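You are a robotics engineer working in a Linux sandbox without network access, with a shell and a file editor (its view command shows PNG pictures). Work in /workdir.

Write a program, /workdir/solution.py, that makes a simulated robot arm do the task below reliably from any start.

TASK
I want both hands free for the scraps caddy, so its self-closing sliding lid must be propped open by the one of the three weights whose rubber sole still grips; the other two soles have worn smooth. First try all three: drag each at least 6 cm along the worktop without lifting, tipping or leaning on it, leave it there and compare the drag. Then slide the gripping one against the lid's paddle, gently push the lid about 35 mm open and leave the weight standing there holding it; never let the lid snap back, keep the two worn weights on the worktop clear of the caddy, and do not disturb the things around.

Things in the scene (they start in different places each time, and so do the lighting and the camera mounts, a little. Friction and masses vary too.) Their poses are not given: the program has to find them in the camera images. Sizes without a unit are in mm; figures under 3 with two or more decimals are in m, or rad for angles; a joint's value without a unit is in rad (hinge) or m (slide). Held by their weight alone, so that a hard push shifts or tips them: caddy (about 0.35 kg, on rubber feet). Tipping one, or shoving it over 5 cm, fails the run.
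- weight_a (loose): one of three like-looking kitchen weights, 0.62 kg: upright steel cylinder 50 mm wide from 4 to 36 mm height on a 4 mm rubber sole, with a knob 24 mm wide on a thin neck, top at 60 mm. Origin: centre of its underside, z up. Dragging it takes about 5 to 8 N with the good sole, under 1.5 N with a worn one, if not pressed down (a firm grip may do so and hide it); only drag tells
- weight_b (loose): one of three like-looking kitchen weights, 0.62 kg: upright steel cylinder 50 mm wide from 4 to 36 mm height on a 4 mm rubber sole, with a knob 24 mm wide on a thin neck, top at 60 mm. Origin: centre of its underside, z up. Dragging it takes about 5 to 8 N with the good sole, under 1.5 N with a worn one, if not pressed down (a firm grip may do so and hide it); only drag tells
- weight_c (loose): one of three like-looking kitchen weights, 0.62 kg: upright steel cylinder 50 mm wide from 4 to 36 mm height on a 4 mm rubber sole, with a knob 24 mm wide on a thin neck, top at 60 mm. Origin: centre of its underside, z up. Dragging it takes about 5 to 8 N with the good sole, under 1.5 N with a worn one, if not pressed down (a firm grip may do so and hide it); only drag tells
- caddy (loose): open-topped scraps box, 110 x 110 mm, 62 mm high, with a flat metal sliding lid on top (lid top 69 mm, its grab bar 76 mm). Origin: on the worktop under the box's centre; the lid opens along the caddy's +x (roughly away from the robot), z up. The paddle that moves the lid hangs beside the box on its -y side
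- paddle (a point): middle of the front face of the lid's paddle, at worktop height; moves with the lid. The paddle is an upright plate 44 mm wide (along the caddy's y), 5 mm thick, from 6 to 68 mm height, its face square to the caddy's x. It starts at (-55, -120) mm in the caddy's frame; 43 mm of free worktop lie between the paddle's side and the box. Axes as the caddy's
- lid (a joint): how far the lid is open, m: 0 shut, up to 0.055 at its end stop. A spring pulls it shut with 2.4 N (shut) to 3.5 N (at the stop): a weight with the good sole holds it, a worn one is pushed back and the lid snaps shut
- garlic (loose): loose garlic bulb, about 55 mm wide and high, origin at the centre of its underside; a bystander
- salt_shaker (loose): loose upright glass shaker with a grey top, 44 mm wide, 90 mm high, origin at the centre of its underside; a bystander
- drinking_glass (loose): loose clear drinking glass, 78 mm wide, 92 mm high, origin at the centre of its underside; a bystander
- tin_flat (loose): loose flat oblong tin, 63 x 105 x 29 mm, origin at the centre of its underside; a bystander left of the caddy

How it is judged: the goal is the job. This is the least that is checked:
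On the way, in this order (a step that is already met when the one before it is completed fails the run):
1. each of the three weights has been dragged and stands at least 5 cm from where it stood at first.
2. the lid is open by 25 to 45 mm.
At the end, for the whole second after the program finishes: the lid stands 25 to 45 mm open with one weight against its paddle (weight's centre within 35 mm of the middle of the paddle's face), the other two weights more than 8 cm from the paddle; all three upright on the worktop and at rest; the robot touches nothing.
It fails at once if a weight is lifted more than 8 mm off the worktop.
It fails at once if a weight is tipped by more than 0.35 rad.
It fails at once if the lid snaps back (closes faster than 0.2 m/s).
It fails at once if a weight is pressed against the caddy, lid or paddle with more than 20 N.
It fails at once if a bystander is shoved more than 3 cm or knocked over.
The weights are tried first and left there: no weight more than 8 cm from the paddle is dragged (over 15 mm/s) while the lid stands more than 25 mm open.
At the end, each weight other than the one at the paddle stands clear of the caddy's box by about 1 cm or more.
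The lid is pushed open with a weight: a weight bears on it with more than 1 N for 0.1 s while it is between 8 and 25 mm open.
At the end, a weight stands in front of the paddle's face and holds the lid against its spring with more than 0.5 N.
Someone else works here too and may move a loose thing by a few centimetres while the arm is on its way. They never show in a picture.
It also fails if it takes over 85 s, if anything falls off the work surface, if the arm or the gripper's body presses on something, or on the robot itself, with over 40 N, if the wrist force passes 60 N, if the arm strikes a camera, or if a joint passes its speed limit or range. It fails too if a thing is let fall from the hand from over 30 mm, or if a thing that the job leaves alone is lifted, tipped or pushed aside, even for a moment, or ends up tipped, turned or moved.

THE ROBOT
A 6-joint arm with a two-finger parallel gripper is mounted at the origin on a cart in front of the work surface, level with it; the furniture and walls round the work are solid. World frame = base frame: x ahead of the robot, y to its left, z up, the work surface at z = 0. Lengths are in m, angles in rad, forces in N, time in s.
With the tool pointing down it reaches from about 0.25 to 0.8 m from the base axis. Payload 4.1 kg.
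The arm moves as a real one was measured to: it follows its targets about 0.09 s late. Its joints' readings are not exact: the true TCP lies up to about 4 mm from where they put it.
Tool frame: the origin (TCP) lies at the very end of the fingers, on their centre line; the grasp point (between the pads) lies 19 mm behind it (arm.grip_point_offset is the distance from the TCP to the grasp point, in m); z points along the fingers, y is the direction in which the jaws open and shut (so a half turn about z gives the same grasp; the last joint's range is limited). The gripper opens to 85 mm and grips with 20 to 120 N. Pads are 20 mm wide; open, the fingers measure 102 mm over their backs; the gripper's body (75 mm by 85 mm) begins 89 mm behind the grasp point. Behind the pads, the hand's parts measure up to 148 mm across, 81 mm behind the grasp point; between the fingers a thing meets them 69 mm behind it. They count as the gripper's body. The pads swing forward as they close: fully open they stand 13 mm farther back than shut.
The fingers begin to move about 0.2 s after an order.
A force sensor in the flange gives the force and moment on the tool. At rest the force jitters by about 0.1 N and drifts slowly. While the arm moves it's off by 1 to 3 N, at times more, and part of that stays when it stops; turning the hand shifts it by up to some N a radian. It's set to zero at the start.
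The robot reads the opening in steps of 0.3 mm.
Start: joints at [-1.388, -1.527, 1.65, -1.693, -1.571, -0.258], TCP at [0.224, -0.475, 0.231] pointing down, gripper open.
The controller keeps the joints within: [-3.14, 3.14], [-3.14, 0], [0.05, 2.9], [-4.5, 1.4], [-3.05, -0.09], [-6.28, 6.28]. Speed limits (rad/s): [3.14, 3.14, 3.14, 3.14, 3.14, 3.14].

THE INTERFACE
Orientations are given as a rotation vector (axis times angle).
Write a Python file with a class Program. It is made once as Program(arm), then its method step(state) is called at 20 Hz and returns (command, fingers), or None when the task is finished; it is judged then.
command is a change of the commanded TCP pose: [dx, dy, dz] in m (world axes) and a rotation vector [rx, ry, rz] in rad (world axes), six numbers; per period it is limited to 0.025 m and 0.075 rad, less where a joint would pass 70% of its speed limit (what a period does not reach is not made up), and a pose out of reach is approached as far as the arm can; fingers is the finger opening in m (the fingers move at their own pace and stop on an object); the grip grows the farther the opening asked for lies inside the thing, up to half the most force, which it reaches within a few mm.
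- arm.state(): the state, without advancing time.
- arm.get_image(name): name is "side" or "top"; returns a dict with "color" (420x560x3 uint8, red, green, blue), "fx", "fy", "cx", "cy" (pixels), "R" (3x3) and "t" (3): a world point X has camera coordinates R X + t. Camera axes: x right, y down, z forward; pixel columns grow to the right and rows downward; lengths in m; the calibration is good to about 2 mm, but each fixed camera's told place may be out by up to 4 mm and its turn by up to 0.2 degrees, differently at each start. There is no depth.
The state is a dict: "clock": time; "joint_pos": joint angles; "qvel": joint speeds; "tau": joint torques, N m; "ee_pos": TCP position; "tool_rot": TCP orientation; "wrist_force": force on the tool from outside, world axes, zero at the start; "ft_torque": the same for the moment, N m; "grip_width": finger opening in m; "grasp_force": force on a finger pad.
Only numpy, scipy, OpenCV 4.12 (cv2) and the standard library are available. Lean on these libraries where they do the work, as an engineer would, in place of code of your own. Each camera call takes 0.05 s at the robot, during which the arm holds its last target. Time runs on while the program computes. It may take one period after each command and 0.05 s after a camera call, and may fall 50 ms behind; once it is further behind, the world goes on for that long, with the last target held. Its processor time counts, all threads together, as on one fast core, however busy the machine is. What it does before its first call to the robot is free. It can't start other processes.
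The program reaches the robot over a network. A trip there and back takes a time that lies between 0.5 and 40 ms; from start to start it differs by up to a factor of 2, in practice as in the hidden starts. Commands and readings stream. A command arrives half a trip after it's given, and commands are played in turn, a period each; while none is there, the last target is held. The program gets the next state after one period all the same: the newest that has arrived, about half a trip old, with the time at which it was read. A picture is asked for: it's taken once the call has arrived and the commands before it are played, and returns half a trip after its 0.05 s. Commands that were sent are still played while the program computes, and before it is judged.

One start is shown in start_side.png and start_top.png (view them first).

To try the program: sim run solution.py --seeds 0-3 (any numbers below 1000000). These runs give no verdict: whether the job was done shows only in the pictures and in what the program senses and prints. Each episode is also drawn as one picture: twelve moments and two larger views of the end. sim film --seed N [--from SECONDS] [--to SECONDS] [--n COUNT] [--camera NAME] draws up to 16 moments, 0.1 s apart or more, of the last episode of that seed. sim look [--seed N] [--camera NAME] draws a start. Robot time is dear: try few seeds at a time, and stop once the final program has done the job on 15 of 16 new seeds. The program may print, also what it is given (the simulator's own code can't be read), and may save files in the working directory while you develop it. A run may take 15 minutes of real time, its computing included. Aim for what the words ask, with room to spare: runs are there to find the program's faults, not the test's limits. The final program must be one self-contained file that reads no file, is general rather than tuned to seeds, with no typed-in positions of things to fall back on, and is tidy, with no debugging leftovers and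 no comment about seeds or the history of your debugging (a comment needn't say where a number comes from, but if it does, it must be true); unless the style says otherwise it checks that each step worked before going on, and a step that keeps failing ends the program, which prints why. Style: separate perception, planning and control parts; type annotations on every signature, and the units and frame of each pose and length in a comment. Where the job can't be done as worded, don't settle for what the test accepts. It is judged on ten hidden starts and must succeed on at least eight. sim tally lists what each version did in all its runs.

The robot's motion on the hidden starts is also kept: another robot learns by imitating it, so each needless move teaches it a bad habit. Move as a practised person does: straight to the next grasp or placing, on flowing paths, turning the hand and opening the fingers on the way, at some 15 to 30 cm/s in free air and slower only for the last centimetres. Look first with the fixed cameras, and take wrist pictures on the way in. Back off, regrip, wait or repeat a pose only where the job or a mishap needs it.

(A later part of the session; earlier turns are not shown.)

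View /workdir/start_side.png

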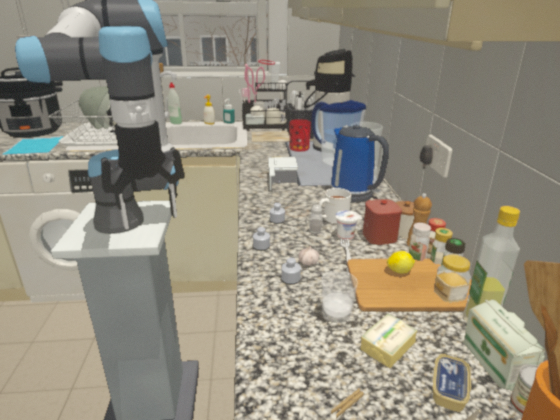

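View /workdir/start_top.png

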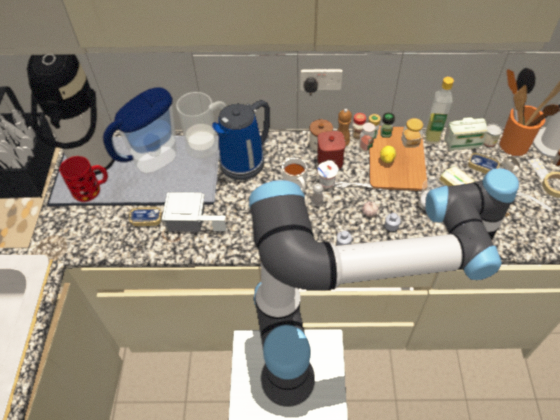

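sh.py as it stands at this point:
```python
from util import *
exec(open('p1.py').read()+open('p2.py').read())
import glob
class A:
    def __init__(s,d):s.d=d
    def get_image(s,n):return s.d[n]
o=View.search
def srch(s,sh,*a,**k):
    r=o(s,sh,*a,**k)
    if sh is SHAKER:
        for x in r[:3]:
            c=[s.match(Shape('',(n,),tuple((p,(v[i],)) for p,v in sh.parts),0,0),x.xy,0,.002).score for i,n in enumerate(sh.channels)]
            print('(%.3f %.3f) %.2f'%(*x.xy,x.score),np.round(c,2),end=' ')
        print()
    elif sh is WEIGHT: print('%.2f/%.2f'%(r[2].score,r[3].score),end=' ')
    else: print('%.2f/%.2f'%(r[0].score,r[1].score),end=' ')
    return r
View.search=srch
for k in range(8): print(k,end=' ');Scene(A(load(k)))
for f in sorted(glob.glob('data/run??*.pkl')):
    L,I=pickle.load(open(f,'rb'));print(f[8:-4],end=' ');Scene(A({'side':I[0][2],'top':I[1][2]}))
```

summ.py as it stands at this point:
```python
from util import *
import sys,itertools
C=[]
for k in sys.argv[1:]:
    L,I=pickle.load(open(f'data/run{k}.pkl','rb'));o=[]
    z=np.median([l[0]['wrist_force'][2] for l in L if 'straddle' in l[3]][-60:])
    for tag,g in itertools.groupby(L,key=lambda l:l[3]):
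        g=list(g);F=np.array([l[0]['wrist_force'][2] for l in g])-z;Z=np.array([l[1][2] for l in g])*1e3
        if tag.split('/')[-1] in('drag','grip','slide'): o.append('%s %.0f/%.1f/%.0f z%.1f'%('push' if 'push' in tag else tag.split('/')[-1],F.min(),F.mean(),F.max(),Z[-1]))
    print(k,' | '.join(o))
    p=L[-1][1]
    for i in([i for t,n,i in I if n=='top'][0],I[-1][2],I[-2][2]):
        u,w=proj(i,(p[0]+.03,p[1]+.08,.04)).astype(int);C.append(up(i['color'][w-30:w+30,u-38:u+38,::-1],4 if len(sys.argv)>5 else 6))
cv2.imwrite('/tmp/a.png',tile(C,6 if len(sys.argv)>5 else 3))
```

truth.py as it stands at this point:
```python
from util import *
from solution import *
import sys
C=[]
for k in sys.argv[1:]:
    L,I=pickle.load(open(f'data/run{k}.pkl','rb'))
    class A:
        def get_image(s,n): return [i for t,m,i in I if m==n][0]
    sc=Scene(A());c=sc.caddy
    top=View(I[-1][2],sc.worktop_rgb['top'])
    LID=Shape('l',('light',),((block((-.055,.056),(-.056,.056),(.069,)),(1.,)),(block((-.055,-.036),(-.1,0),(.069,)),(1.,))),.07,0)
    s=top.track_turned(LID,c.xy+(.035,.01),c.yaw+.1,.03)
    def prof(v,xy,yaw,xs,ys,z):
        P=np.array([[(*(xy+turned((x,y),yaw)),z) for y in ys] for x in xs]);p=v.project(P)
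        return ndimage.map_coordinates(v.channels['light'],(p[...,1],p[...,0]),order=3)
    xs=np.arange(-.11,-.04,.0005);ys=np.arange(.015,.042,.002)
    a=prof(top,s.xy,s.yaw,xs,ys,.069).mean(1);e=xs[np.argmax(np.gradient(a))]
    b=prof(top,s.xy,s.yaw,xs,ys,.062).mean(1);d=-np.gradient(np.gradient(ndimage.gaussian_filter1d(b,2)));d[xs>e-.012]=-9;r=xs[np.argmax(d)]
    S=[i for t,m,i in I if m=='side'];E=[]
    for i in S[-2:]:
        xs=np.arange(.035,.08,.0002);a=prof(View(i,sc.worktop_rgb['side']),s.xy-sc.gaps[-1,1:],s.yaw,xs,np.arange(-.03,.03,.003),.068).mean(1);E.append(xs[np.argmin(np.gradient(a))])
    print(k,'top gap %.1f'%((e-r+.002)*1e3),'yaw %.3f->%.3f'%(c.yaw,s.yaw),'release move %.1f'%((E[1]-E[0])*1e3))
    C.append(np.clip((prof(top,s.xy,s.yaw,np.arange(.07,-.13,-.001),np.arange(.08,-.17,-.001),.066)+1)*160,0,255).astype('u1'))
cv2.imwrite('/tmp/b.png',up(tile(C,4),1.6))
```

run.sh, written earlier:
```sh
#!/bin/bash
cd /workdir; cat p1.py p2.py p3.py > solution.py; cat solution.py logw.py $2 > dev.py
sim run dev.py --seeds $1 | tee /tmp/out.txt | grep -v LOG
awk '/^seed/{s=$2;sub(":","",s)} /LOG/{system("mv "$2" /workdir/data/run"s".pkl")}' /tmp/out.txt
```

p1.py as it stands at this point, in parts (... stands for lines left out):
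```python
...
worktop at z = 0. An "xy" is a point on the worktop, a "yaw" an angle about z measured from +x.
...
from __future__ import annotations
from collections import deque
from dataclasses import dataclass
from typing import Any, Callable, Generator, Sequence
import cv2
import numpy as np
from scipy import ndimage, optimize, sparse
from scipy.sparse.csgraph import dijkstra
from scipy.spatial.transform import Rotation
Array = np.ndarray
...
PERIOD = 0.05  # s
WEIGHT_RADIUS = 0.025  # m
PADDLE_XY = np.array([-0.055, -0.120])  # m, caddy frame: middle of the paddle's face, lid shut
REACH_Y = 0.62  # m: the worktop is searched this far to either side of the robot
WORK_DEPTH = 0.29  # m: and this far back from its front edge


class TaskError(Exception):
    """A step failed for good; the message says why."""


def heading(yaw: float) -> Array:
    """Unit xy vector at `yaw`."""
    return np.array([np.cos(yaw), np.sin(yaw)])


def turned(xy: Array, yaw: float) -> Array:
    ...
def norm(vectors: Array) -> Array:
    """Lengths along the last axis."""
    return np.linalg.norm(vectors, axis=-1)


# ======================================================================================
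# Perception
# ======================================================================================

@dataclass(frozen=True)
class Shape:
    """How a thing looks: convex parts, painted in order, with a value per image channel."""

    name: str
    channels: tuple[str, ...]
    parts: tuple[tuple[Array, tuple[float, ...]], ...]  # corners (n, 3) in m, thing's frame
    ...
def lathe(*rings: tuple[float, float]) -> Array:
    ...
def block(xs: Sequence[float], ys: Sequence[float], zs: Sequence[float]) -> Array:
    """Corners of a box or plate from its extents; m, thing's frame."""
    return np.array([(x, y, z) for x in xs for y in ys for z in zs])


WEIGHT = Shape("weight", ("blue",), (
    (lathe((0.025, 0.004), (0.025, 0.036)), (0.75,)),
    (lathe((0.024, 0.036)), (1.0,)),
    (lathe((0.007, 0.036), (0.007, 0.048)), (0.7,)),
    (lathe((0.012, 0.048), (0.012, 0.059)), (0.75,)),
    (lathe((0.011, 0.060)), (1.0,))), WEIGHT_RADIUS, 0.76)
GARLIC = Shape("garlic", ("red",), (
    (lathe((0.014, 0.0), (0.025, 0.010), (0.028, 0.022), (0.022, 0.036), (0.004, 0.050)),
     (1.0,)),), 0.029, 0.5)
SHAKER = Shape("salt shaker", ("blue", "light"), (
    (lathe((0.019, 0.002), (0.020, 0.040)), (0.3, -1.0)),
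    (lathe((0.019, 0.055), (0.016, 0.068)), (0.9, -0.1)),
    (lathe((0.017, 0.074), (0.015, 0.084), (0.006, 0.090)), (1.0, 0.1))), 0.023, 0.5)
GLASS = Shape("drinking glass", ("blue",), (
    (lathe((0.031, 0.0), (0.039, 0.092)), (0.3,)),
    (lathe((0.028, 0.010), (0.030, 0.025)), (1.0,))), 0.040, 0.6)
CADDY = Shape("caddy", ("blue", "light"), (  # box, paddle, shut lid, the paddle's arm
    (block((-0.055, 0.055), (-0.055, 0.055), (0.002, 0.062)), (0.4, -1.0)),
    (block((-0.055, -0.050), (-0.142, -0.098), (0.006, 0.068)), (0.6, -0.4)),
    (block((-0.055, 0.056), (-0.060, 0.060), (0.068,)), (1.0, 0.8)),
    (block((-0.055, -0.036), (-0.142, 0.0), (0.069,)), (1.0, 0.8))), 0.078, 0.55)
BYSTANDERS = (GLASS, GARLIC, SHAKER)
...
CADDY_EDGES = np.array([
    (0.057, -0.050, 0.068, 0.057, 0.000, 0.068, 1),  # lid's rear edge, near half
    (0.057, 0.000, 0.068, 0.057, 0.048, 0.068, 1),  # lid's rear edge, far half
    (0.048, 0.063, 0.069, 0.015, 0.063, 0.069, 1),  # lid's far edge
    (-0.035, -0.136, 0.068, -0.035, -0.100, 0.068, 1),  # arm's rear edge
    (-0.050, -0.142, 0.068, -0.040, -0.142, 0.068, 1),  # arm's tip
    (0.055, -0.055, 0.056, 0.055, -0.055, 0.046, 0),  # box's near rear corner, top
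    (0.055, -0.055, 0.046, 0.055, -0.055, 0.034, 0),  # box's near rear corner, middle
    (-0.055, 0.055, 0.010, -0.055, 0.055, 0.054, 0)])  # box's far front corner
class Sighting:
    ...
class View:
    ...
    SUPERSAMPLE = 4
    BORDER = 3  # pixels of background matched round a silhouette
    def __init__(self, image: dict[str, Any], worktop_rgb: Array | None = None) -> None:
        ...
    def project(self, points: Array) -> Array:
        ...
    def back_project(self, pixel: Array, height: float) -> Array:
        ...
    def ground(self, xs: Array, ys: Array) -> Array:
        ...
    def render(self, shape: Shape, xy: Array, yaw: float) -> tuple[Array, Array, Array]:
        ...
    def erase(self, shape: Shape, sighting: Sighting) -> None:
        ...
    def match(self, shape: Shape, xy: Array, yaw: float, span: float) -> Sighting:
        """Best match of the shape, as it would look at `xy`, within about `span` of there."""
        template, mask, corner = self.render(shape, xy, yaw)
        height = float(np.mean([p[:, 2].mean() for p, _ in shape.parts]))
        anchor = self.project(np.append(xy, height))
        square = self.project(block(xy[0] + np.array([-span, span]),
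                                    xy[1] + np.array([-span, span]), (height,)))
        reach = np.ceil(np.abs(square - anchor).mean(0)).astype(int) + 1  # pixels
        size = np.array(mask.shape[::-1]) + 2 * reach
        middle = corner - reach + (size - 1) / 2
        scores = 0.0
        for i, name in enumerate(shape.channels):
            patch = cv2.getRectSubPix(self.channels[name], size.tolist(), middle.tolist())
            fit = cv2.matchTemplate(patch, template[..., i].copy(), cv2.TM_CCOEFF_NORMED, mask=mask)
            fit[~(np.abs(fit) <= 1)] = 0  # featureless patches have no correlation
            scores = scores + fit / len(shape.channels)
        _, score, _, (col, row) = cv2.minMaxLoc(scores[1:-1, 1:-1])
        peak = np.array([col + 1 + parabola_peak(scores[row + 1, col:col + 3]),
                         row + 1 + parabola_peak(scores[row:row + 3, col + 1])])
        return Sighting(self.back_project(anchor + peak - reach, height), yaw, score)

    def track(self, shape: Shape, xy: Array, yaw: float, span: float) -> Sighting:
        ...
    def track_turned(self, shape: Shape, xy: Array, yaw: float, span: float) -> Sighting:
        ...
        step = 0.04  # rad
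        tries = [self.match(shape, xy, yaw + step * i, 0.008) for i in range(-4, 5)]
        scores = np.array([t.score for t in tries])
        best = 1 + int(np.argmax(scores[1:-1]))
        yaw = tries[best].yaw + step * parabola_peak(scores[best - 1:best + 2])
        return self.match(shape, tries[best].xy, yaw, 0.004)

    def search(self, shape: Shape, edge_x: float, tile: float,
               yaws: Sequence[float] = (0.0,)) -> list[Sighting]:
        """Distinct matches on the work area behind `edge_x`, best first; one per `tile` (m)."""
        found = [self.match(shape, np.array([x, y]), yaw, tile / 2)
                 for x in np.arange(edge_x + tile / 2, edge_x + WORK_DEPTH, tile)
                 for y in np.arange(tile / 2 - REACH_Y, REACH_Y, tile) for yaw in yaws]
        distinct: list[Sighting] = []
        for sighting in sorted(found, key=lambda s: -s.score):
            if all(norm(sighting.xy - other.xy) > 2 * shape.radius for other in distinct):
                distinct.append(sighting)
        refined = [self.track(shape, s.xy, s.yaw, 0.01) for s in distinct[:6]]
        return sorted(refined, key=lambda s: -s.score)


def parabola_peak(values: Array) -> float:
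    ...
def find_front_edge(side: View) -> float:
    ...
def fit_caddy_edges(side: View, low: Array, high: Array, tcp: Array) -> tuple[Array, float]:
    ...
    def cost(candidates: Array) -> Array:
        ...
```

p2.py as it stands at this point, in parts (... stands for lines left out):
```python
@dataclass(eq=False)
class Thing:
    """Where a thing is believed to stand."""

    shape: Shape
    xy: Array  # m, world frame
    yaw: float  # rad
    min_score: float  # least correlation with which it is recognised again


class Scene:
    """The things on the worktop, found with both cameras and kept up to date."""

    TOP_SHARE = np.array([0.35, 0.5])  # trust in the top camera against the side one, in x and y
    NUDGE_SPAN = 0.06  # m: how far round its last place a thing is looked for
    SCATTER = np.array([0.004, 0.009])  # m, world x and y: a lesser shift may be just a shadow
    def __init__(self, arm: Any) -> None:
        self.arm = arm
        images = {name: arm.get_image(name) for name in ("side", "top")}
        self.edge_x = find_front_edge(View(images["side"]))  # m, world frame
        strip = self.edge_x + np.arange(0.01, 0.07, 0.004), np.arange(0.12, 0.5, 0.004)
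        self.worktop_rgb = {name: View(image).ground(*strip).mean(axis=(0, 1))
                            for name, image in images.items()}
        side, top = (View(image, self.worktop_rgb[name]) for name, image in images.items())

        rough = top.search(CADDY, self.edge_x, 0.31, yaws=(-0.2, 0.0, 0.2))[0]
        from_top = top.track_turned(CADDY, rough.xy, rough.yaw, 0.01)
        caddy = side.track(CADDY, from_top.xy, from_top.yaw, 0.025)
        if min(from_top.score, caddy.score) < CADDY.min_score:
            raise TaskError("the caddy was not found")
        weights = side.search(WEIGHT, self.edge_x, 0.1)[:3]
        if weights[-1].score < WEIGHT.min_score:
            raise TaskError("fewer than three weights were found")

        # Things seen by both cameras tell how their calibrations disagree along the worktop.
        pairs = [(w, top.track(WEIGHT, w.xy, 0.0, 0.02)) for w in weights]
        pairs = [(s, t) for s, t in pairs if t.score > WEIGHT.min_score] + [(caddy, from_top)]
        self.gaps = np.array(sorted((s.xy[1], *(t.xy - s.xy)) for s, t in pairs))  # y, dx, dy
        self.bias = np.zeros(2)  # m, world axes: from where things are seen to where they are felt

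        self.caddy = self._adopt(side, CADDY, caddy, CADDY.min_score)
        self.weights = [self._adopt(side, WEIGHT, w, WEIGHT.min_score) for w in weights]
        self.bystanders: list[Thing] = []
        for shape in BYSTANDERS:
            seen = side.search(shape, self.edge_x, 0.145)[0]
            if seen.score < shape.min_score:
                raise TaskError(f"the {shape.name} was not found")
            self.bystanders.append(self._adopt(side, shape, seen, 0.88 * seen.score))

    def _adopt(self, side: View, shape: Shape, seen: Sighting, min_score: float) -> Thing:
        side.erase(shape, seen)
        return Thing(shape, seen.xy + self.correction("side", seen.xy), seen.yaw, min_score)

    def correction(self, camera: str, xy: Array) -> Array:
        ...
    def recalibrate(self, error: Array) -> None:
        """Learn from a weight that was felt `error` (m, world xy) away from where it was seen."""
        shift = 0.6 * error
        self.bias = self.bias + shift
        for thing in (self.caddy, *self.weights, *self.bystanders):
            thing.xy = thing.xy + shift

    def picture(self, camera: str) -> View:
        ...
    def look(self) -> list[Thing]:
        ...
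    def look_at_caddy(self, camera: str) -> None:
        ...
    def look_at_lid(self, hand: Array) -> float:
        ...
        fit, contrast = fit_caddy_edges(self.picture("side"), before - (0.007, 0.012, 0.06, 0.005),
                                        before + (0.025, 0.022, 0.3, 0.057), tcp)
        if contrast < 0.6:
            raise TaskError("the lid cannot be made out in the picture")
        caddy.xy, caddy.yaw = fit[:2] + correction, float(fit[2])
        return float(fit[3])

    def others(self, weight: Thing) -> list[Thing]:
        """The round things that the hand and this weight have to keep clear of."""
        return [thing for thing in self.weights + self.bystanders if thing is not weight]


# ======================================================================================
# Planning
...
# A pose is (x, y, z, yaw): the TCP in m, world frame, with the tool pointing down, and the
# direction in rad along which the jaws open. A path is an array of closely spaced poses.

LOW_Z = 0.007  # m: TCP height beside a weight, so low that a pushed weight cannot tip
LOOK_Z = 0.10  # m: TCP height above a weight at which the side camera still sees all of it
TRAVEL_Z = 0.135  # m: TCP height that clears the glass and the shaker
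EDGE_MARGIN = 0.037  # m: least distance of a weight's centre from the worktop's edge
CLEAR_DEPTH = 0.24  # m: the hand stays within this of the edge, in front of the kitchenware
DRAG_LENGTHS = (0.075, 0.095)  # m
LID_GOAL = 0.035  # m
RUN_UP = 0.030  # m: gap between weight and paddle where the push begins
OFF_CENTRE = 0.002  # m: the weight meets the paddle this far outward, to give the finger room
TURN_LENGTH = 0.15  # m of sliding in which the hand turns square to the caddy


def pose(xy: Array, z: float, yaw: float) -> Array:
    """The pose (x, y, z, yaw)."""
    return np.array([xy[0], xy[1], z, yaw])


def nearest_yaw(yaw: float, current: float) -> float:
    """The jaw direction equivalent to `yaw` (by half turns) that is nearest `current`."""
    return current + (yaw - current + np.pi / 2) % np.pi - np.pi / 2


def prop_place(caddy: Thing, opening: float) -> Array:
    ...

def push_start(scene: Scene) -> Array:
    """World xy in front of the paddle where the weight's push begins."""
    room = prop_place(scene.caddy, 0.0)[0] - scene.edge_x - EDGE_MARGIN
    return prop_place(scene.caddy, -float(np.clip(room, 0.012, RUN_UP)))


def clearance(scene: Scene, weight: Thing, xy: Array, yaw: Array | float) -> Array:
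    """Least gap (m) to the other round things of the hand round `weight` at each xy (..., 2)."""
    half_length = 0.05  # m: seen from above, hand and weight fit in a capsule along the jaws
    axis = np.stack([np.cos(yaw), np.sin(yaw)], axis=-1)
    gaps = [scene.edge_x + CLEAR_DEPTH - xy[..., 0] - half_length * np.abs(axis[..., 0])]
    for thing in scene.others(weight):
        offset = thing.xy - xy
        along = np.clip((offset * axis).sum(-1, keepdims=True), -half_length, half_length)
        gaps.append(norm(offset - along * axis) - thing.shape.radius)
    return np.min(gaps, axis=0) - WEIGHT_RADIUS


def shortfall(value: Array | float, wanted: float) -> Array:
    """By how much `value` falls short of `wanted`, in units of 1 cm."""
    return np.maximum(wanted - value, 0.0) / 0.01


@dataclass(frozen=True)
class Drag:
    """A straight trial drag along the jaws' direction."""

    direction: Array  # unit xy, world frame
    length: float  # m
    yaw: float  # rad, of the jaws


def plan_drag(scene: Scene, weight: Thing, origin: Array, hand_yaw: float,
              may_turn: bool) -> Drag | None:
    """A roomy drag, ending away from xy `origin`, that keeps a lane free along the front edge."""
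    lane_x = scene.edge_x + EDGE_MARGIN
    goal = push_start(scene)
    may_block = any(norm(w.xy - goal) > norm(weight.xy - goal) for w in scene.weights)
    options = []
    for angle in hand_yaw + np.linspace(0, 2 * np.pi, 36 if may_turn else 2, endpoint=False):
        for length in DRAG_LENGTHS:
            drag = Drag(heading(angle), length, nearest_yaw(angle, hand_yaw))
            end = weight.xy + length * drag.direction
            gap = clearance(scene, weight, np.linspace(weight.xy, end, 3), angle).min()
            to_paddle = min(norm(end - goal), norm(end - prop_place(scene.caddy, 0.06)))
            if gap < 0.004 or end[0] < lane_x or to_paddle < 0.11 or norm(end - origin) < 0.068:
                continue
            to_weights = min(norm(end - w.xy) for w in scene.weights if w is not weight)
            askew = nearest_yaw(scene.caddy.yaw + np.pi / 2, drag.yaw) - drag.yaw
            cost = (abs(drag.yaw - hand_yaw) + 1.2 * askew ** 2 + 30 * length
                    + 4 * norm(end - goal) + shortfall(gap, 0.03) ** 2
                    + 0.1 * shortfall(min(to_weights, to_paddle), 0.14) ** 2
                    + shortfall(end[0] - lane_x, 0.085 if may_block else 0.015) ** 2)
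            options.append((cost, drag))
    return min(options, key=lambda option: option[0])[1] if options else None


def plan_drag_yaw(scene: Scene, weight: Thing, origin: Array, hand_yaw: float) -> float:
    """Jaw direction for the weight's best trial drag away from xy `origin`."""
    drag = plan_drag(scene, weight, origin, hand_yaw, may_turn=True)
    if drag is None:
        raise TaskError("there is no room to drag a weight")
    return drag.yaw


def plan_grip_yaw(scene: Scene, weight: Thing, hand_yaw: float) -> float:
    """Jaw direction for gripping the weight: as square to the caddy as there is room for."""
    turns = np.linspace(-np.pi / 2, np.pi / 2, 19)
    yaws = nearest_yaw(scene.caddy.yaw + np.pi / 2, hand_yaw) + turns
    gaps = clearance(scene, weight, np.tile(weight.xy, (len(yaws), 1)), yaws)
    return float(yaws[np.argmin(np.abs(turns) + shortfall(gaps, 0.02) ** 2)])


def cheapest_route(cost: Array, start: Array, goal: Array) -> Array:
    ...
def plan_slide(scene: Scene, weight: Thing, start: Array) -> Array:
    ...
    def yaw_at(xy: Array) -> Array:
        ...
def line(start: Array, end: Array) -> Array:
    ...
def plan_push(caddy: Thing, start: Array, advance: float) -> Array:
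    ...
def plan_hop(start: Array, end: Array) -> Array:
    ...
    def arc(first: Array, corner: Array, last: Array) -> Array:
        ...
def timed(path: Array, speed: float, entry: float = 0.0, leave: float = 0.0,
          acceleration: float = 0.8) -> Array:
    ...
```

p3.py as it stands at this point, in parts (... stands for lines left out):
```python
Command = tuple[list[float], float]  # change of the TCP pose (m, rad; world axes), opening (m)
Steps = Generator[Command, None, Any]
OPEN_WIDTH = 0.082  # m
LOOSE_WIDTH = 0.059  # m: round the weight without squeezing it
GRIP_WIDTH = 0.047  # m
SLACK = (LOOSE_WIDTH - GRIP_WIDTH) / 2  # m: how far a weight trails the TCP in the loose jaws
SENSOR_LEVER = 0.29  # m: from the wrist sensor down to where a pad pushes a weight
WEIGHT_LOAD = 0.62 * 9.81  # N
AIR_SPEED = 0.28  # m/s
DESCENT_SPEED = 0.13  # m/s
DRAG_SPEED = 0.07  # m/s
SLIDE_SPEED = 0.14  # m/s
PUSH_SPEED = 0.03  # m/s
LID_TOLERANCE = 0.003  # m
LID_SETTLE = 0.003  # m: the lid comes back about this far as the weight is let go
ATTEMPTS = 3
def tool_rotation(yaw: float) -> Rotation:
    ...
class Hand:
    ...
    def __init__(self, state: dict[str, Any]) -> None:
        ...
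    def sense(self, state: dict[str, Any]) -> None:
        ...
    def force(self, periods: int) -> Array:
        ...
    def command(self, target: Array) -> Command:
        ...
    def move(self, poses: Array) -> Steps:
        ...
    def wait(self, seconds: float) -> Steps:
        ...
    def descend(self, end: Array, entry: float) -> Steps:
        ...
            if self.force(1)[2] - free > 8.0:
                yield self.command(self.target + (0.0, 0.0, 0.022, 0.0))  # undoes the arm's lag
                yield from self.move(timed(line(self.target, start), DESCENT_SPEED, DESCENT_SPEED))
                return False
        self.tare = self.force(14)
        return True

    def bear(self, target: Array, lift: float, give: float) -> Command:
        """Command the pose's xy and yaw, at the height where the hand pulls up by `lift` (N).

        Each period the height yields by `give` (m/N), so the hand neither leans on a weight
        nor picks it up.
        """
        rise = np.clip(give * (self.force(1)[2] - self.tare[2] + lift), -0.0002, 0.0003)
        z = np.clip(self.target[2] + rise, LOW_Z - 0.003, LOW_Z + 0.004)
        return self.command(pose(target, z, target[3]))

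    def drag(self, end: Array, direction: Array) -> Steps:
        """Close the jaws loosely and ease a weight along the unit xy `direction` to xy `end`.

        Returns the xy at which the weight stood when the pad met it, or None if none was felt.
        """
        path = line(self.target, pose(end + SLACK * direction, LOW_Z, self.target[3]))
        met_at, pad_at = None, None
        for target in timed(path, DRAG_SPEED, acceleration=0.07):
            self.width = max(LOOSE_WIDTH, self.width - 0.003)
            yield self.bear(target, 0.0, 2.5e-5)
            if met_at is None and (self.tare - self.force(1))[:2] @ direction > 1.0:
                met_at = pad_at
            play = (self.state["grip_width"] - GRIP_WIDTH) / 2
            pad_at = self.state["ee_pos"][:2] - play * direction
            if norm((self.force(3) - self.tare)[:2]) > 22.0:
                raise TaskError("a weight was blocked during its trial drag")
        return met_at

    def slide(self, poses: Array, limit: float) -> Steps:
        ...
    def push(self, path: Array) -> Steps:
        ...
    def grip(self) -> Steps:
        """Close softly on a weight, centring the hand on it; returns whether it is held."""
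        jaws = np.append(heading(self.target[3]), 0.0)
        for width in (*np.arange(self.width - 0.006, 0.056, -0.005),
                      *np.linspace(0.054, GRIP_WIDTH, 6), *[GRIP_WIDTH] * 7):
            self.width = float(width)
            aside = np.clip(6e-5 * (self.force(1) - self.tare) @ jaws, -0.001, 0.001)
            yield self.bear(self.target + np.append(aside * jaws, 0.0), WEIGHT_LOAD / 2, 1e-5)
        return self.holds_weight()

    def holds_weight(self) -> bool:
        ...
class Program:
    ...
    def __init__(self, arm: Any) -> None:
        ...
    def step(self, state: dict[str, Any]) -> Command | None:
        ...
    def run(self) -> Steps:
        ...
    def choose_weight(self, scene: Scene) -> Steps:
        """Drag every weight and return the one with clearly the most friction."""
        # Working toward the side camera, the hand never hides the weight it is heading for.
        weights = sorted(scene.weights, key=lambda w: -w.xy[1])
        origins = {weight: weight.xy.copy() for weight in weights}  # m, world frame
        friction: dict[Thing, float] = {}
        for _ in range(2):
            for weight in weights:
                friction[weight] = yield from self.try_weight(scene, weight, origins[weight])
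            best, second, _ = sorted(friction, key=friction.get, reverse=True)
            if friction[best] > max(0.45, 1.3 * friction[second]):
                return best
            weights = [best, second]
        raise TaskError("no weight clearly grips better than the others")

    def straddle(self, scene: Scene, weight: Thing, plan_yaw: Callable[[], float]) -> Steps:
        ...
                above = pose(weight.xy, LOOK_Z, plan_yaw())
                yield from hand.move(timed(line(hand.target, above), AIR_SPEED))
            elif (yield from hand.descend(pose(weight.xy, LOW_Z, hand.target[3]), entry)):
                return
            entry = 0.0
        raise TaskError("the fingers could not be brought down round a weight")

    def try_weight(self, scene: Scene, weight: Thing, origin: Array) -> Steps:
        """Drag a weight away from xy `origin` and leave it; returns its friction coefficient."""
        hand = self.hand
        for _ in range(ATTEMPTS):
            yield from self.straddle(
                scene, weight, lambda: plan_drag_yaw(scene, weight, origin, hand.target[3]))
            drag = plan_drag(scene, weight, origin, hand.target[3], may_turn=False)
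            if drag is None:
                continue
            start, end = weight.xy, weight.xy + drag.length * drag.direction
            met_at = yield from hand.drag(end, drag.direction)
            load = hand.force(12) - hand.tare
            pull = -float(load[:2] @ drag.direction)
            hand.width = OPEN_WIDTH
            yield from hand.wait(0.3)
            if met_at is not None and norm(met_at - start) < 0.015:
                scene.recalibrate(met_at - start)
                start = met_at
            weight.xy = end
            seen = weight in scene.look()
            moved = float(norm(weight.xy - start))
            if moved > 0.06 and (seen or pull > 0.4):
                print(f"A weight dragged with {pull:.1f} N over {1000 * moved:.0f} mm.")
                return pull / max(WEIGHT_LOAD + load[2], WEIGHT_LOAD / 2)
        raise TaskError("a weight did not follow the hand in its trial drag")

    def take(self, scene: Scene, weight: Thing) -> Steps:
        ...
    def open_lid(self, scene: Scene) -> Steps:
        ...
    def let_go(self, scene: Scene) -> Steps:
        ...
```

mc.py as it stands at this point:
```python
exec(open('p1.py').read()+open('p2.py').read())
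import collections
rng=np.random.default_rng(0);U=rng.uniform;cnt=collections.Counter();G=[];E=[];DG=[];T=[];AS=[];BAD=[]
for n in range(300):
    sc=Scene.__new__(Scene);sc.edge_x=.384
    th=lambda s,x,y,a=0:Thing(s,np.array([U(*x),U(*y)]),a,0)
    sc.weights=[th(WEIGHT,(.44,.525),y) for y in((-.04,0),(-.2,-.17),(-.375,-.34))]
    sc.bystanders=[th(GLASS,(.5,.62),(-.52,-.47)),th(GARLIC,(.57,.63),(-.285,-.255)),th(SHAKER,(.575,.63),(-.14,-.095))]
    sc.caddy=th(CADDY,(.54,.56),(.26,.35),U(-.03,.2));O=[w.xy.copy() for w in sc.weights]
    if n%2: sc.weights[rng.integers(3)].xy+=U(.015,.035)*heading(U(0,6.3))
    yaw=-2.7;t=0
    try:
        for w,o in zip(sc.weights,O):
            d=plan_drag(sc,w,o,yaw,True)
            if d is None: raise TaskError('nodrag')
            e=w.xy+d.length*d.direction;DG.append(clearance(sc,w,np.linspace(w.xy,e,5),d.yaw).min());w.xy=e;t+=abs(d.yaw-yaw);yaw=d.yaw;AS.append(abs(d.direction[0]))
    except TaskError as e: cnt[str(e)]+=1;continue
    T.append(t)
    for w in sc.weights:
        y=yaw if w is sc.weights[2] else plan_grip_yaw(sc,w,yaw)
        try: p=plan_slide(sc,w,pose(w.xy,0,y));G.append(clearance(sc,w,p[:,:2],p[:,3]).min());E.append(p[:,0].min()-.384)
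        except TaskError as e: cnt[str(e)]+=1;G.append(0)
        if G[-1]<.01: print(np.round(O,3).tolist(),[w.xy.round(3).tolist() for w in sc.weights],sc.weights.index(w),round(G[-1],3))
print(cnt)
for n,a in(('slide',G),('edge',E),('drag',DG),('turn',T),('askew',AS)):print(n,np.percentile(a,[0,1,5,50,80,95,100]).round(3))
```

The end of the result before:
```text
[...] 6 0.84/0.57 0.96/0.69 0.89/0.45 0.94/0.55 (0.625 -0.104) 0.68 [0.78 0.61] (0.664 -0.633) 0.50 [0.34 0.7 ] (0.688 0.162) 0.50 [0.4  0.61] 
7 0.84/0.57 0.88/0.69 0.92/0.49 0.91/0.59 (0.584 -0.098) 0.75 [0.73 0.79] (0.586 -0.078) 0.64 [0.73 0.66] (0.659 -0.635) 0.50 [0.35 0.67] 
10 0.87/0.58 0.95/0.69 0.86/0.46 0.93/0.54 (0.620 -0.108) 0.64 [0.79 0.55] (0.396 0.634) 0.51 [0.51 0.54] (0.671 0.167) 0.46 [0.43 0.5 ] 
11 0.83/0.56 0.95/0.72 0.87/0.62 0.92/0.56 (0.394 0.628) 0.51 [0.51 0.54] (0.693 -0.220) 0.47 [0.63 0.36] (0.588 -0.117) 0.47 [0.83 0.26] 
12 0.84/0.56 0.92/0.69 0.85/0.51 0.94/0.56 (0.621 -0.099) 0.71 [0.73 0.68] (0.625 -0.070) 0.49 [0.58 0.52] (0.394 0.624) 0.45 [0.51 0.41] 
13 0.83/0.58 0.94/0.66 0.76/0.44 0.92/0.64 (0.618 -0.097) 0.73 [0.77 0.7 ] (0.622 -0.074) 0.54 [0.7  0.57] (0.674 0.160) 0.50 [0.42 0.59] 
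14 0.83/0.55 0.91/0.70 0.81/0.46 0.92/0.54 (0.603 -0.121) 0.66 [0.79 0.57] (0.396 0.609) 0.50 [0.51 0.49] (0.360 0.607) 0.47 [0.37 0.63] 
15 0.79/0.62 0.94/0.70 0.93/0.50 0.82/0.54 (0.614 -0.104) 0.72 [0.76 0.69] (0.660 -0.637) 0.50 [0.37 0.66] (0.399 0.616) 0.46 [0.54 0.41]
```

```bash
cd /workdir; python3 - <<'E'
def rep(s,a,b):
    assert a in s,a
    return s.replace(a,b)
s=open('p1.py').read()
s=rep(s,"    channels: tuple[str, ...]\n","    channels: dict[str, float]  # each channel's share in the score\n")
s=rep(s,'("blue",)','{"blue": 1.0}');s=rep(s,'("red",)','{"red": 1.0}')
s=rep(s,'shaker", ("blue", "light")','shaker", {"blue": 0.7, "light": 0.3}');s=rep(s,'("blue", "light")','{"blue": 0.5, "light": 0.5}')
s=rep(s,"for i, name in enumerate(shape.channels)","for i, (name, share) in enumerate(shape.channels.items())");s=rep(s,"fit / len(shape.channels)","share * fit")
s=rep(s,'''            if all(norm(sighting.xy - other.xy) > 2 * shape.radius for other in distinct):
''','''            x, y = sighting.xy
            inside = shape.radius < x - edge_x < WORK_DEPTH and abs(y) < REACH_Y - shape.radius
            if inside and all(norm(sighting.xy - s.xy) > 2 * shape.radius for s in distinct):
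''')
s=rep(s,'''    def search(self, shape: Shape, edge_x: float, tile: float,
''','''    def search(self, shape: Shape, edge_x: float, tile: float, count: int = 1,
''')
s=rep(s,'"""Distinct matches on the work area behind `edge_x`, best first; one per `tile` (m)."""','"""The best matches on the worktop behind `edge_x`, searched in squares of `tile` m."""')
s=rep(s,'''distinct[:6]]
        return sorted(refined, key=lambda s: -s.score)
''','''distinct[:count + 2]]
        best = sorted((s for s in refined if s.score >= shape.min_score), key=lambda s: -s.score)
        if len(best) < count:
            raise TaskError(f"{shape.name}: found {len(best)} where there should be {count}")
        return best[:count]
''')
open('p1.py','w').write(s)
s=open('p2.py').read()
a=s.index("        if min(from_top.score");b=s.index("\n        # Things seen")
s=s[:a]+"        weights = side.search(WEIGHT, self.edge_x, 0.1, count=3)\n"+s[b:]
s=rep(s,'''            if seen.score < shape.min_score:
                raise TaskError(f"the {shape.name} was not found")
''','')
s=rep(s,"recognised again\n","recognised again\n    origin: Array  # m, world frame: where it was first seen\n")
s=rep(s,'''        side.erase(shape, seen)
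        return Thing(shape, seen.xy + self.correction("side", seen.xy), seen.yaw, min_score)''','''        """Make a thing of a sighting by the side camera."""
        side.erase(shape, seen)
        xy = seen.xy + self.correction("side", seen.xy)
        return Thing(shape, xy, seen.yaw, min_score, xy)''')
s=rep(s,"            thing.xy = thing.xy + shift","            thing.xy, thing.origin = thing.xy + shift, thing.origin + shift")
a=s.index("def clearance(");b=s.index("def shortfall")
s=s[:a]+'''def hand_gap(xy: Array, yaw: Array | float, centre: Array, radius: float) -> Array:
    """Gap (m) between a disc and the hand round a weight at each xy (..., 2) and yaw (...)."""
    half_length = 0.05  # m: seen from above, hand and weight fit in a capsule along the jaws
    axis = np.stack([np.cos(yaw), np.sin(yaw)], axis=-1)
    along = np.clip(((centre - xy) * axis).sum(-1, keepdims=True), -half_length, half_length)
    return norm(centre - xy - along * axis) - radius - WEIGHT_RADIUS


def clearance(scene: Scene, weight: Thing, xy: Array, yaw: Array | float,
              ignore: Sequence[Thing] = ()) -> Array:
    """Least gap (m) to the things around of the hand round `weight` at each xy and yaw."""
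    gap = scene.edge_x + CLEAR_DEPTH - xy[..., 0]
    for thing in scene.weights + scene.bystanders:
        if thing is not weight and thing not in ignore:
            gap = np.minimum(gap, hand_gap(xy, yaw, thing.xy, thing.shape.radius))
    return gap


'''+s[b:]
a=s.index("\n    def others(");b=s.index("\n\n# ====",a)
s=s[:a]+s[b:]
s=rep(s,"CLEAR_DEPTH = 0.24  # m: the hand stays","CLEAR_DEPTH = 0.20  # m: the TCP stays")
s=rep(s,"DRAG_LENGTHS = (0.075, 0.095)","DRAG_LENGTHS = (0.078, 0.10)")
a=s.index("def plan_drag(");b=s.index("def plan_grip_yaw")
s=s[:a]+'''def crowding(gap: Array, wanted: float, least: float) -> Array:
    """Cost of a gap (m): nothing above `wanted`, prohibitive below `least`."""
    return np.where(gap < least, np.inf, shortfall(gap, wanted) ** 2)


def plan_drag(scene: Scene, queue: list[Thing], hand_yaw: float, may_turn: bool) -> Drag | None:
    """The drag for the first weight in `queue`, or None if there is no room for one.

    The whole queue's drags are chosen together, so that each has room, the hand turns little
    and a lane along the front edge stays free for whichever weight turns out to grip.
    """
    lane_x, goal = scene.edge_x + EDGE_MARGIN, push_start(scene)
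    paddle_way = np.linspace(goal, prop_place(scene.caddy, 0.06), 4)
    hindmost = min(scene.weights, key=lambda w: w.xy[1])
    angles, lengths = (grid.ravel() for grid in np.meshgrid(
        hand_yaw + np.linspace(0, 2 * np.pi, 32, endpoint=False), DRAG_LENGTHS))
    directions = heading(angles).T
    askew = nearest_yaw(angles - scene.caddy.yaw - np.pi / 2, 0.0)
    turns = np.abs(nearest_yaw(angles[:, None] - angles, 0.0))  # rad, between any two drags
    choices = np.ix_(*[range(len(angles))] * len(queue))  # one axis per weight
    total = (turns[0] if may_turn else np.where(turns[0] < 1e-6, 0.0, np.inf))[choices[0]]
    ends: list[Array] = []
    for i, weight in enumerate(queue):
        end = weight.xy + lengths[:, None] * directions
        sweep = np.linspace(weight.xy, end, 3)
        gap = clearance(scene, weight, sweep, angles, ignore=queue[:i]).min(axis=0)
        cost = (1.2 * askew ** 2 + 30 * lengths + 4 * norm(end - goal)
                + crowding(gap, 0.03, 0.004)
                + crowding(norm(end - weight.origin), 0.07, 0.064)
                + crowding(norm(end[:, None] - paddle_way).min(axis=1), 0.125, 0.108)
                + crowding(end[:, 0] - lane_x, 0.015 if weight is hindmost else 0.085, 0.0))
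        for other in scene.weights:
            if other not in queue:
                cost = cost + crowding(norm(end - other.xy), 0.125, 0.06)
        total = total + cost[choices[i]]
        for j, earlier in enumerate(ends):
            gap = hand_gap(sweep[:, None], angles, earlier[:, None], WEIGHT_RADIUS).min(axis=0)
            cost = (crowding(gap, 0.03, 0.004) + crowding(norm(end - earlier[:, None]), 0.125, 0.06)
                    + turns * (j == i - 1))
            total = total + cost[choices[j], choices[i]]
        ends.append(end)
    if np.isinf(total.min()):
        return None
    best = np.unravel_index(np.argmin(total), total.shape)[0]
    return Drag(directions[best], lengths[best], nearest_yaw(angles[best], hand_yaw))


def plan_drag_yaw(scene: Scene, queue: list[Thing], hand_yaw: float) -> float:
    """Jaw direction for the trial drag of the first weight in `queue`."""
    drag = plan_drag(scene, queue, hand_yaw, may_turn=True)
    if drag is None:
        raise TaskError("there is no room to drag the weights")
    return drag.yaw


'''+s[b:]
s=rep(s,"def nearest_yaw(yaw: float, current: float) -> float:","def nearest_yaw(yaw: Array | float, current: float) -> Array | float:")
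open('p2.py','w').write(s)
s=open('p3.py').read()
s=rep(s,"        origins = {weight: weight.xy.copy() for weight in weights}  # m, world frame\n","")
s=rep(s,'''            for weight in weights:
                friction[weight] = yield from self.try_weight(scene, weight, origins[weight])''','''            for i, weight in enumerate(weights):
                friction[weight] = yield from self.try_weight(scene, weights[i:])''')
s=rep(s,'''weight: Thing, origin: Array) -> Steps:
        """Drag a weight away from xy `origin` and leave it; returns its friction coefficient."""
        hand = self.hand''','''queue: list[Thing]) -> Steps:
        """Drag the first weight in `queue` and leave it; returns its friction coefficient."""
        hand, weight = self.hand, queue[0]''')
s=rep(s,"scene, weight, origin, hand","scene, queue, hand")
s=rep(s,"self.width - 0.003)","self.width - 0.002)")
a=s.index("        jaws = np.append(heading");b=s.index("        return self.holds_weight()")
s=s[:a]+'''        jaws = heading(self.target[3])
        closing = [*np.arange(self.width - 0.006, 0.056, -0.005), *np.linspace(0.054, GRIP_WIDTH, 6)]
        swing = [0.0003] * 2 + [0.0] * 5  # m per period: the pads dip as they clamp
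        for width, rise in [(w, 0.0) for w in closing] + [(GRIP_WIDTH, r) for r in swing]:
            self.width = float(width)
            aside = np.clip(6e-5 * (self.force(1) - self.tare)[:2] @ jaws, -0.001, 0.001)
            yield self.bear(self.target + (*aside * jaws, 0.0, 0.0), WEIGHT_LOAD / 2, 0.8e-5, rise)
'''+s[b:]
s=rep(s,"give: float) -> Command","give: float, rise: float = 0.0) -> Command")
s=rep(s,'''Each period the height yields by `give` (m/N), so the hand neither leans on a weight
        nor picks it up.''','''Each period the height yields by `give` (m/N), on top of `rise` (m), so that the hand
        neither leans on a weight nor picks it up.''')
s=rep(s,"        rise = np.clip(give","        rise += np.clip(give")
open('p3.py','w').write(s)
s=open('p1.py').read();s=rep(s,'def heading(yaw: float)','def heading(yaw: Array | float)');open('p1.py','w').write(s)
s=open('mc.py').read()
s=rep(s,"th=lambda s,x,y,a=0:Thing(s,np.array([U(*x),U(*y)]),a,0)","th=lambda s,x,y,a=0:Thing(s,(q:=np.array([U(*x),U(*y)])),a,0,q.copy())").replace("plan_drag(sc,w,o,","plan_drag(sc,sc.weights[sc.weights.index(w):],")
open('mc.py','w').write(s)
E
time python3 mc.py; sed -i 's/    elif sh is WEIGHT.*//; s/    else: print(.%.2f\/.*//' sh.py; python3 sh.py; ./run.sh 20-25;  python3 summ.py {20..25}; python3 truth.py {20..25}
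```

View /tmp/a.png

```text
[[0.522, -0.014], [0.517, -0.191], [0.476, -0.355]] [[0.482, -0.081], [0.536, -0.267], [0.543, -0.395]] 1 0.008
[[0.522, -0.014], [0.517, -0.191], [0.476, -0.355]] [[0.482, -0.081], [0.536, -0.267], [0.543, -0.395]] 2 0.008
[[0.523, -0.037], [0.469, -0.187], [0.481, -0.356]] [[0.58, 0.001], [0.503, -0.093], [0.477, -0.278]] 0 0.004
[[0.513, -0.015], [0.505, -0.174], [0.47, -0.361]] [[0.576, 0.031], [0.501, -0.096], [0.466, -0.283]] 0 0.008
[[0.522, -0.027], [0.52, -0.194], [0.493, -0.354]] [[0.562, 0.04], [0.48, -0.261], [0.476, -0.434]] 2 0.004
Counter({'nodrag': 1})
slide [0.004 0.012 0.018 0.028 0.04  0.06  0.083]
edge [0.036 0.04  0.04  0.048 0.067 0.078 0.091]
drag [0.004 0.014 0.021 0.039 0.06  0.078 0.105]
turn [0.393 0.781 0.785 0.982 1.374 1.767 3.142]
askew [0.049 0.049 0.049 0.337 0.596 0.803 0.989]
0 seed 20: ran (27.57 s, 0.37 s of it while the program computed)
  peaks (forces smoothed over 0.04 s; joint_speed as a share of its limit): {'wrist_N': 14.68, 'joint_speed': 0.39}; upsets: ['weight_a was moved 26 mm at 1.2 s']
  printed:
      2.7 look () MOVED weight [463, -368] [-21, 16]
      felt [2, 1] A weight dragged with 4.4 N over 76 mm.
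      felt [4, 7] A weight dragged with 2.2 N over 70 mm.
      felt [-1, -3] A weight dragged with 2.3 N over 81 mm.
      W [[567, 10], [513, -145], [457, -271]] B [[578, -499], [573, -280], [614, -116]] C [547, 249, 172] gap 19 edge 73
      c=0.74  23.1 lid 28.2 shift [13, 16] -60 hand in caddy [31, -18]
      c=0.86  24.1 lid 29.8 shift [-3, 0] 90 hand in caddy [32, -13]
      c=0.86  24.9 lid 38.2 shift [1, 5] -4 hand in caddy [39, -16]
      c=1.17  26.1 lid 34.8 shift [-2, -2] 44 hand in caddy [35, -12]
    Done: the weight holds the lid 35 mm open.
seed 21: ran (27.47 s, 0.35 s of it while the program computed)
  peaks (forces smoothed over 0.04 s; joint_speed as a share of its limit): {'wrist_N': 9.68, 'joint_speed': 0.24}
  printed:
      felt [-1, -6] A weight dragged with 2.0 N over 84 mm.
      felt [0, -1] A weight dragged with 2.3 N over 79 mm.
      felt [0, -1] A weight dragged with 5.2 N over 79 mm.
      W [[502, -104], [528, 62], [498, -284]] B [[557, -489], [580, -269], [613, -117]] C [547, 328, 1] gap 27 edge 40
      c=1.63  23.3 lid 10.9 shift [8, 5] 120 hand in caddy [15, 0]
      c=1.85  24.8 lid 38.0 shift [0, -3] 3 hand in caddy [43, 1]
      c=1.87  26.0 lid 35.5 shift [0, 0] 12 hand in caddy [41, 1]
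    Done: the weight holds the lid 35 mm open.
seed 22: ran (26.63 s, 0.35 s of it while the program computed)
  peaks (forces smoothed over 0.04 s; joint_speed as a share of its limit): {'wrist_N': 14.24, 'joint_speed': 0.41}
  printed:
      felt [-5, -4] A weight dragged with 1.9 N over 84 mm.
      felt [3, 7] A weight dragged with 2.5 N over 70 mm.
      felt [-1, -6] A weight dragged with 5.6 N over 84 mm.
      W [[507, 34], [479, -290], [499, -107]] B [[548, -483], [574, -278], [588, -119]] C [552, 273, 18] gap 26 edge 40
      c=1.49  22.7 lid 17.4 shift [2, 7] 120 hand in caddy [20, -3]
      c=1.69  23.9 lid 37.3 shift [1, 4] -10 hand in caddy [41, -6]
      c=1.67  25.2 lid 35.7 shift [-1, -2] 29 hand in caddy [39, -4]
    Done: the weight holds the lid 36 mm open.
seed 23: ran (26.94 s, 0.36 s of it while the program computed)
  peaks (forces smoothed over 0.04 s; joint_speed as a share of its limit): {'wrist_N': 16.14, 'joint_speed': 0.4}; upsets: ['weight_a was moved 27 mm at 1.3 s']
  printed:
      2.8 look () MOVED weight [495, -357] [19, 16]
      felt [7, 8] A weight dragged with 2.2 N over 74 mm.
      felt [-1, -8] A weight dragged with 5.2 N over 86 mm.
      felt [-1, -4] A weight dragged with 2.8 N over 82 mm.
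      W [[553, 36], [507, -101], [529, -264]] B [[505, -488], [613, -276], [615, -113]] C [560, 281, 72] gap 31 edge 79
      c=1.74  23.4 lid 30.4 shift [1, 3] 45 hand in caddy [31, -3]
      c=1.80  24.2 lid 38.2 shift [1, 2] -20 hand in caddy [40, -4]
      c=1.81  25.5 lid 30.8 shift [-3, -4] 66 hand in caddy [36, 2]
    Done: the weight holds the lid 31 mm open.
seed 24: ran (29.68 s, 0.34 s of it while the program computed)
  peaks (forces smoothed over 0.04 s; joint_speed as a share of its limit): {'wrist_N': 15.21, 'joint_speed': 0.23}; upsets: ['weight_a was moved 35 mm at 1.3 s']
  printed:
      2.8 look () MOVED weight [465, -363] [-32, -14]
      felt [0, -1] A weight dragged with 2.3 N over 79 mm.
      felt [0, -1] A weight dragged with 5.3 N over 79 mm.
      felt [-1, -4] A weight dragged with 2.7 N over 82 mm.
      W [[522, 59], [444, -302], [508, -118]] B [[583, -489], [587, -281], [596, -109]] C [538, 321, -71] gap 28 edge 37
      c=1.69  24.4 lid 1.5 shift [9, 8] 181 hand in caddy [7, 1]
      c=1.91  26.2 lid 31.1 shift [3, 2] 27 hand in caddy [37, -2]
      c=1.92  26.9 lid 38.1 shift [0, -2] 5 hand in caddy [44, 0]
      c=1.90  28.2 lid 36.4 shift [-1, 1] 19 hand in caddy [42, 0]
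    Done: the weight holds the lid 36 mm open.
seed 25: ran (28.69 s, 0.33 s of it while the program computed)
  peaks (forces smoothed over 0.04 s; joint_speed as a share of its limit): {'wrist_N': 15.11, 'joint_speed': 0.28}
  printed:
      felt [-6, -6] A weight dragged with 1.9 N over 86 mm.
      felt [-1, -1] A weight dragged with 4.9 N over 101 mm.
      felt [-1, -3] A weight dragged with 2.5 N over 81 mm.
      W [[552, 44], [509, -104], [464, -300]] B [[601, -513], [622, -278], [621, -123]] C [543, 307, -69] gap 31 edge 40
      c=1.64  24.4 lid 6.8 shift [8, 4] 152 hand in caddy [12, 2]
      c=1.52  26.0 lid 38.8 shift [-1, -7] 2 hand in caddy [45, 5]
      c=1.55  27.2 lid 37.5 shift [0, 2] 12 hand in caddy [43, 4]
    Done: the weight holds the lid 37 mm open.
seed 20 drawn, picture: /workdir/pics/film_30_20.png
seed 21 drawn, picture: /workdir/pics/film_30_21.png
seed 22 drawn, picture: /workdir/pics/film_30_22.png
seed 23 drawn, picture: /workdir/pics/film_30_23.png
seed 24 drawn, picture: /workdir/pics/film_30_24.png
seed 25 drawn, picture: /workdir/pics/film_30_25.png
6 run
20 drag -1/0.6/5 z7.1 | drag -0/0.4/2 z7.0 | drag -1/0.2/2 z7.6 | grip -0/0.8/4 z8.0 | slide -4/-1.3/1 z8.5 | push -6/-2.3/13 z8.8 | push -6/-3.5/-1 z8.8 | push -6/-4.2/-2 z8.8
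21 drag -1/0.3/2 z7.3 | drag -2/0.1/2 z7.1 | drag -1/1.2/5 z7.9 | grip -2/0.2/3 z8.0 | slide -5/-2.4/1 z8.5 | push -5/-2.8/6 z8.7 | push -6/-3.5/-2 z8.7
22 drag -1/-0.1/5 z7.1 | drag -1/0.6/2 z7.0 | drag -1/2.0/7 z8.7 | grip -2/0.0/3 z8.0 | slide -5/-2.3/1 z8.5 | push -6/-2.9/6 z8.7 | push -6/-3.9/-2 z8.7
23 drag -2/0.0/3 z6.8 | drag -1/2.2/9 z9.2 | drag -1/0.5/2 z7.1 | grip -3/1.5/9 z8.2 | slide -4/-2.6/0 z8.6 | push -6/-3.0/5 z8.8 | push -7/-4.6/-3 z8.9
24 drag -1/0.2/2 z7.1 | drag -1/1.6/9 z8.2 | drag -1/0.7/4 z7.4 | grip -3/1.0/7 z8.2 | slide -6/-2.9/1 z8.6 | push -6/-3.6/10 z8.8 | push -7/-3.7/-0 z8.8 | push -7/-5.2/-3 z8.8
25 drag -2/-0.1/3 z7.1 | drag -1/0.9/8 z7.8 | drag -1/0.6/3 z7.2 | grip -0/0.7/4 z8.2 | slide -5/-2.8/-1 z8.6 | push -7/-3.3/11 z8.8 | push -6/-4.1/-1 z8.8

real	0m6.484s
user	0m6.738s
sys	0m0.344s
Traceback (most recent call last):
  File "/workdir/sh.py", line 19, in <module>
    for k in range(8): print(k,end=' ');Scene(A(load(k)))
                                        ~~~~~^^^^^^^^^^^^
  File "<string>", line 324, in __init__
  File "/workdir/sh.py", line 12, in srch
    c=[s.match(Shape('',(n,),tuple((p,(v[i],)) for p,v in sh.parts),0,0),x.xy,0,.002).score for i,n in enumerate(sh.channels)]
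       ~~~~~~~^^^^^^^^^^^^^^^^^^^^^^^^^^^^^^^^^^^^^^^^^^^^^^^^^^^^^^^^^^^^^^^^^^^^^^^
  File "<string>", line 190, in match
AttributeError: 'tuple' object has no attribute 'items'
Traceback (most recent call last):
  File "/workdir/truth.py", line 12, in <module>
    s=top.track_turned(LID,c.xy+(.035,.01),c.yaw+.1,.03)
  File "/workdir/solution.py", line 206, in track_turned
    xy = self.match(shape, xy, yaw, span).xy
         ~~~~~~~~~~^^^^^^^^^^^^^^^^^^^^^^
  File "/workdir/solution.py", line 190, in match
    for i, (name, share) in enumerate(shape.channels.items()):
                                      ^^^^^^^^^^^^^^^^^^^^
AttributeError: 'tuple' object has no attribute 'items'
```

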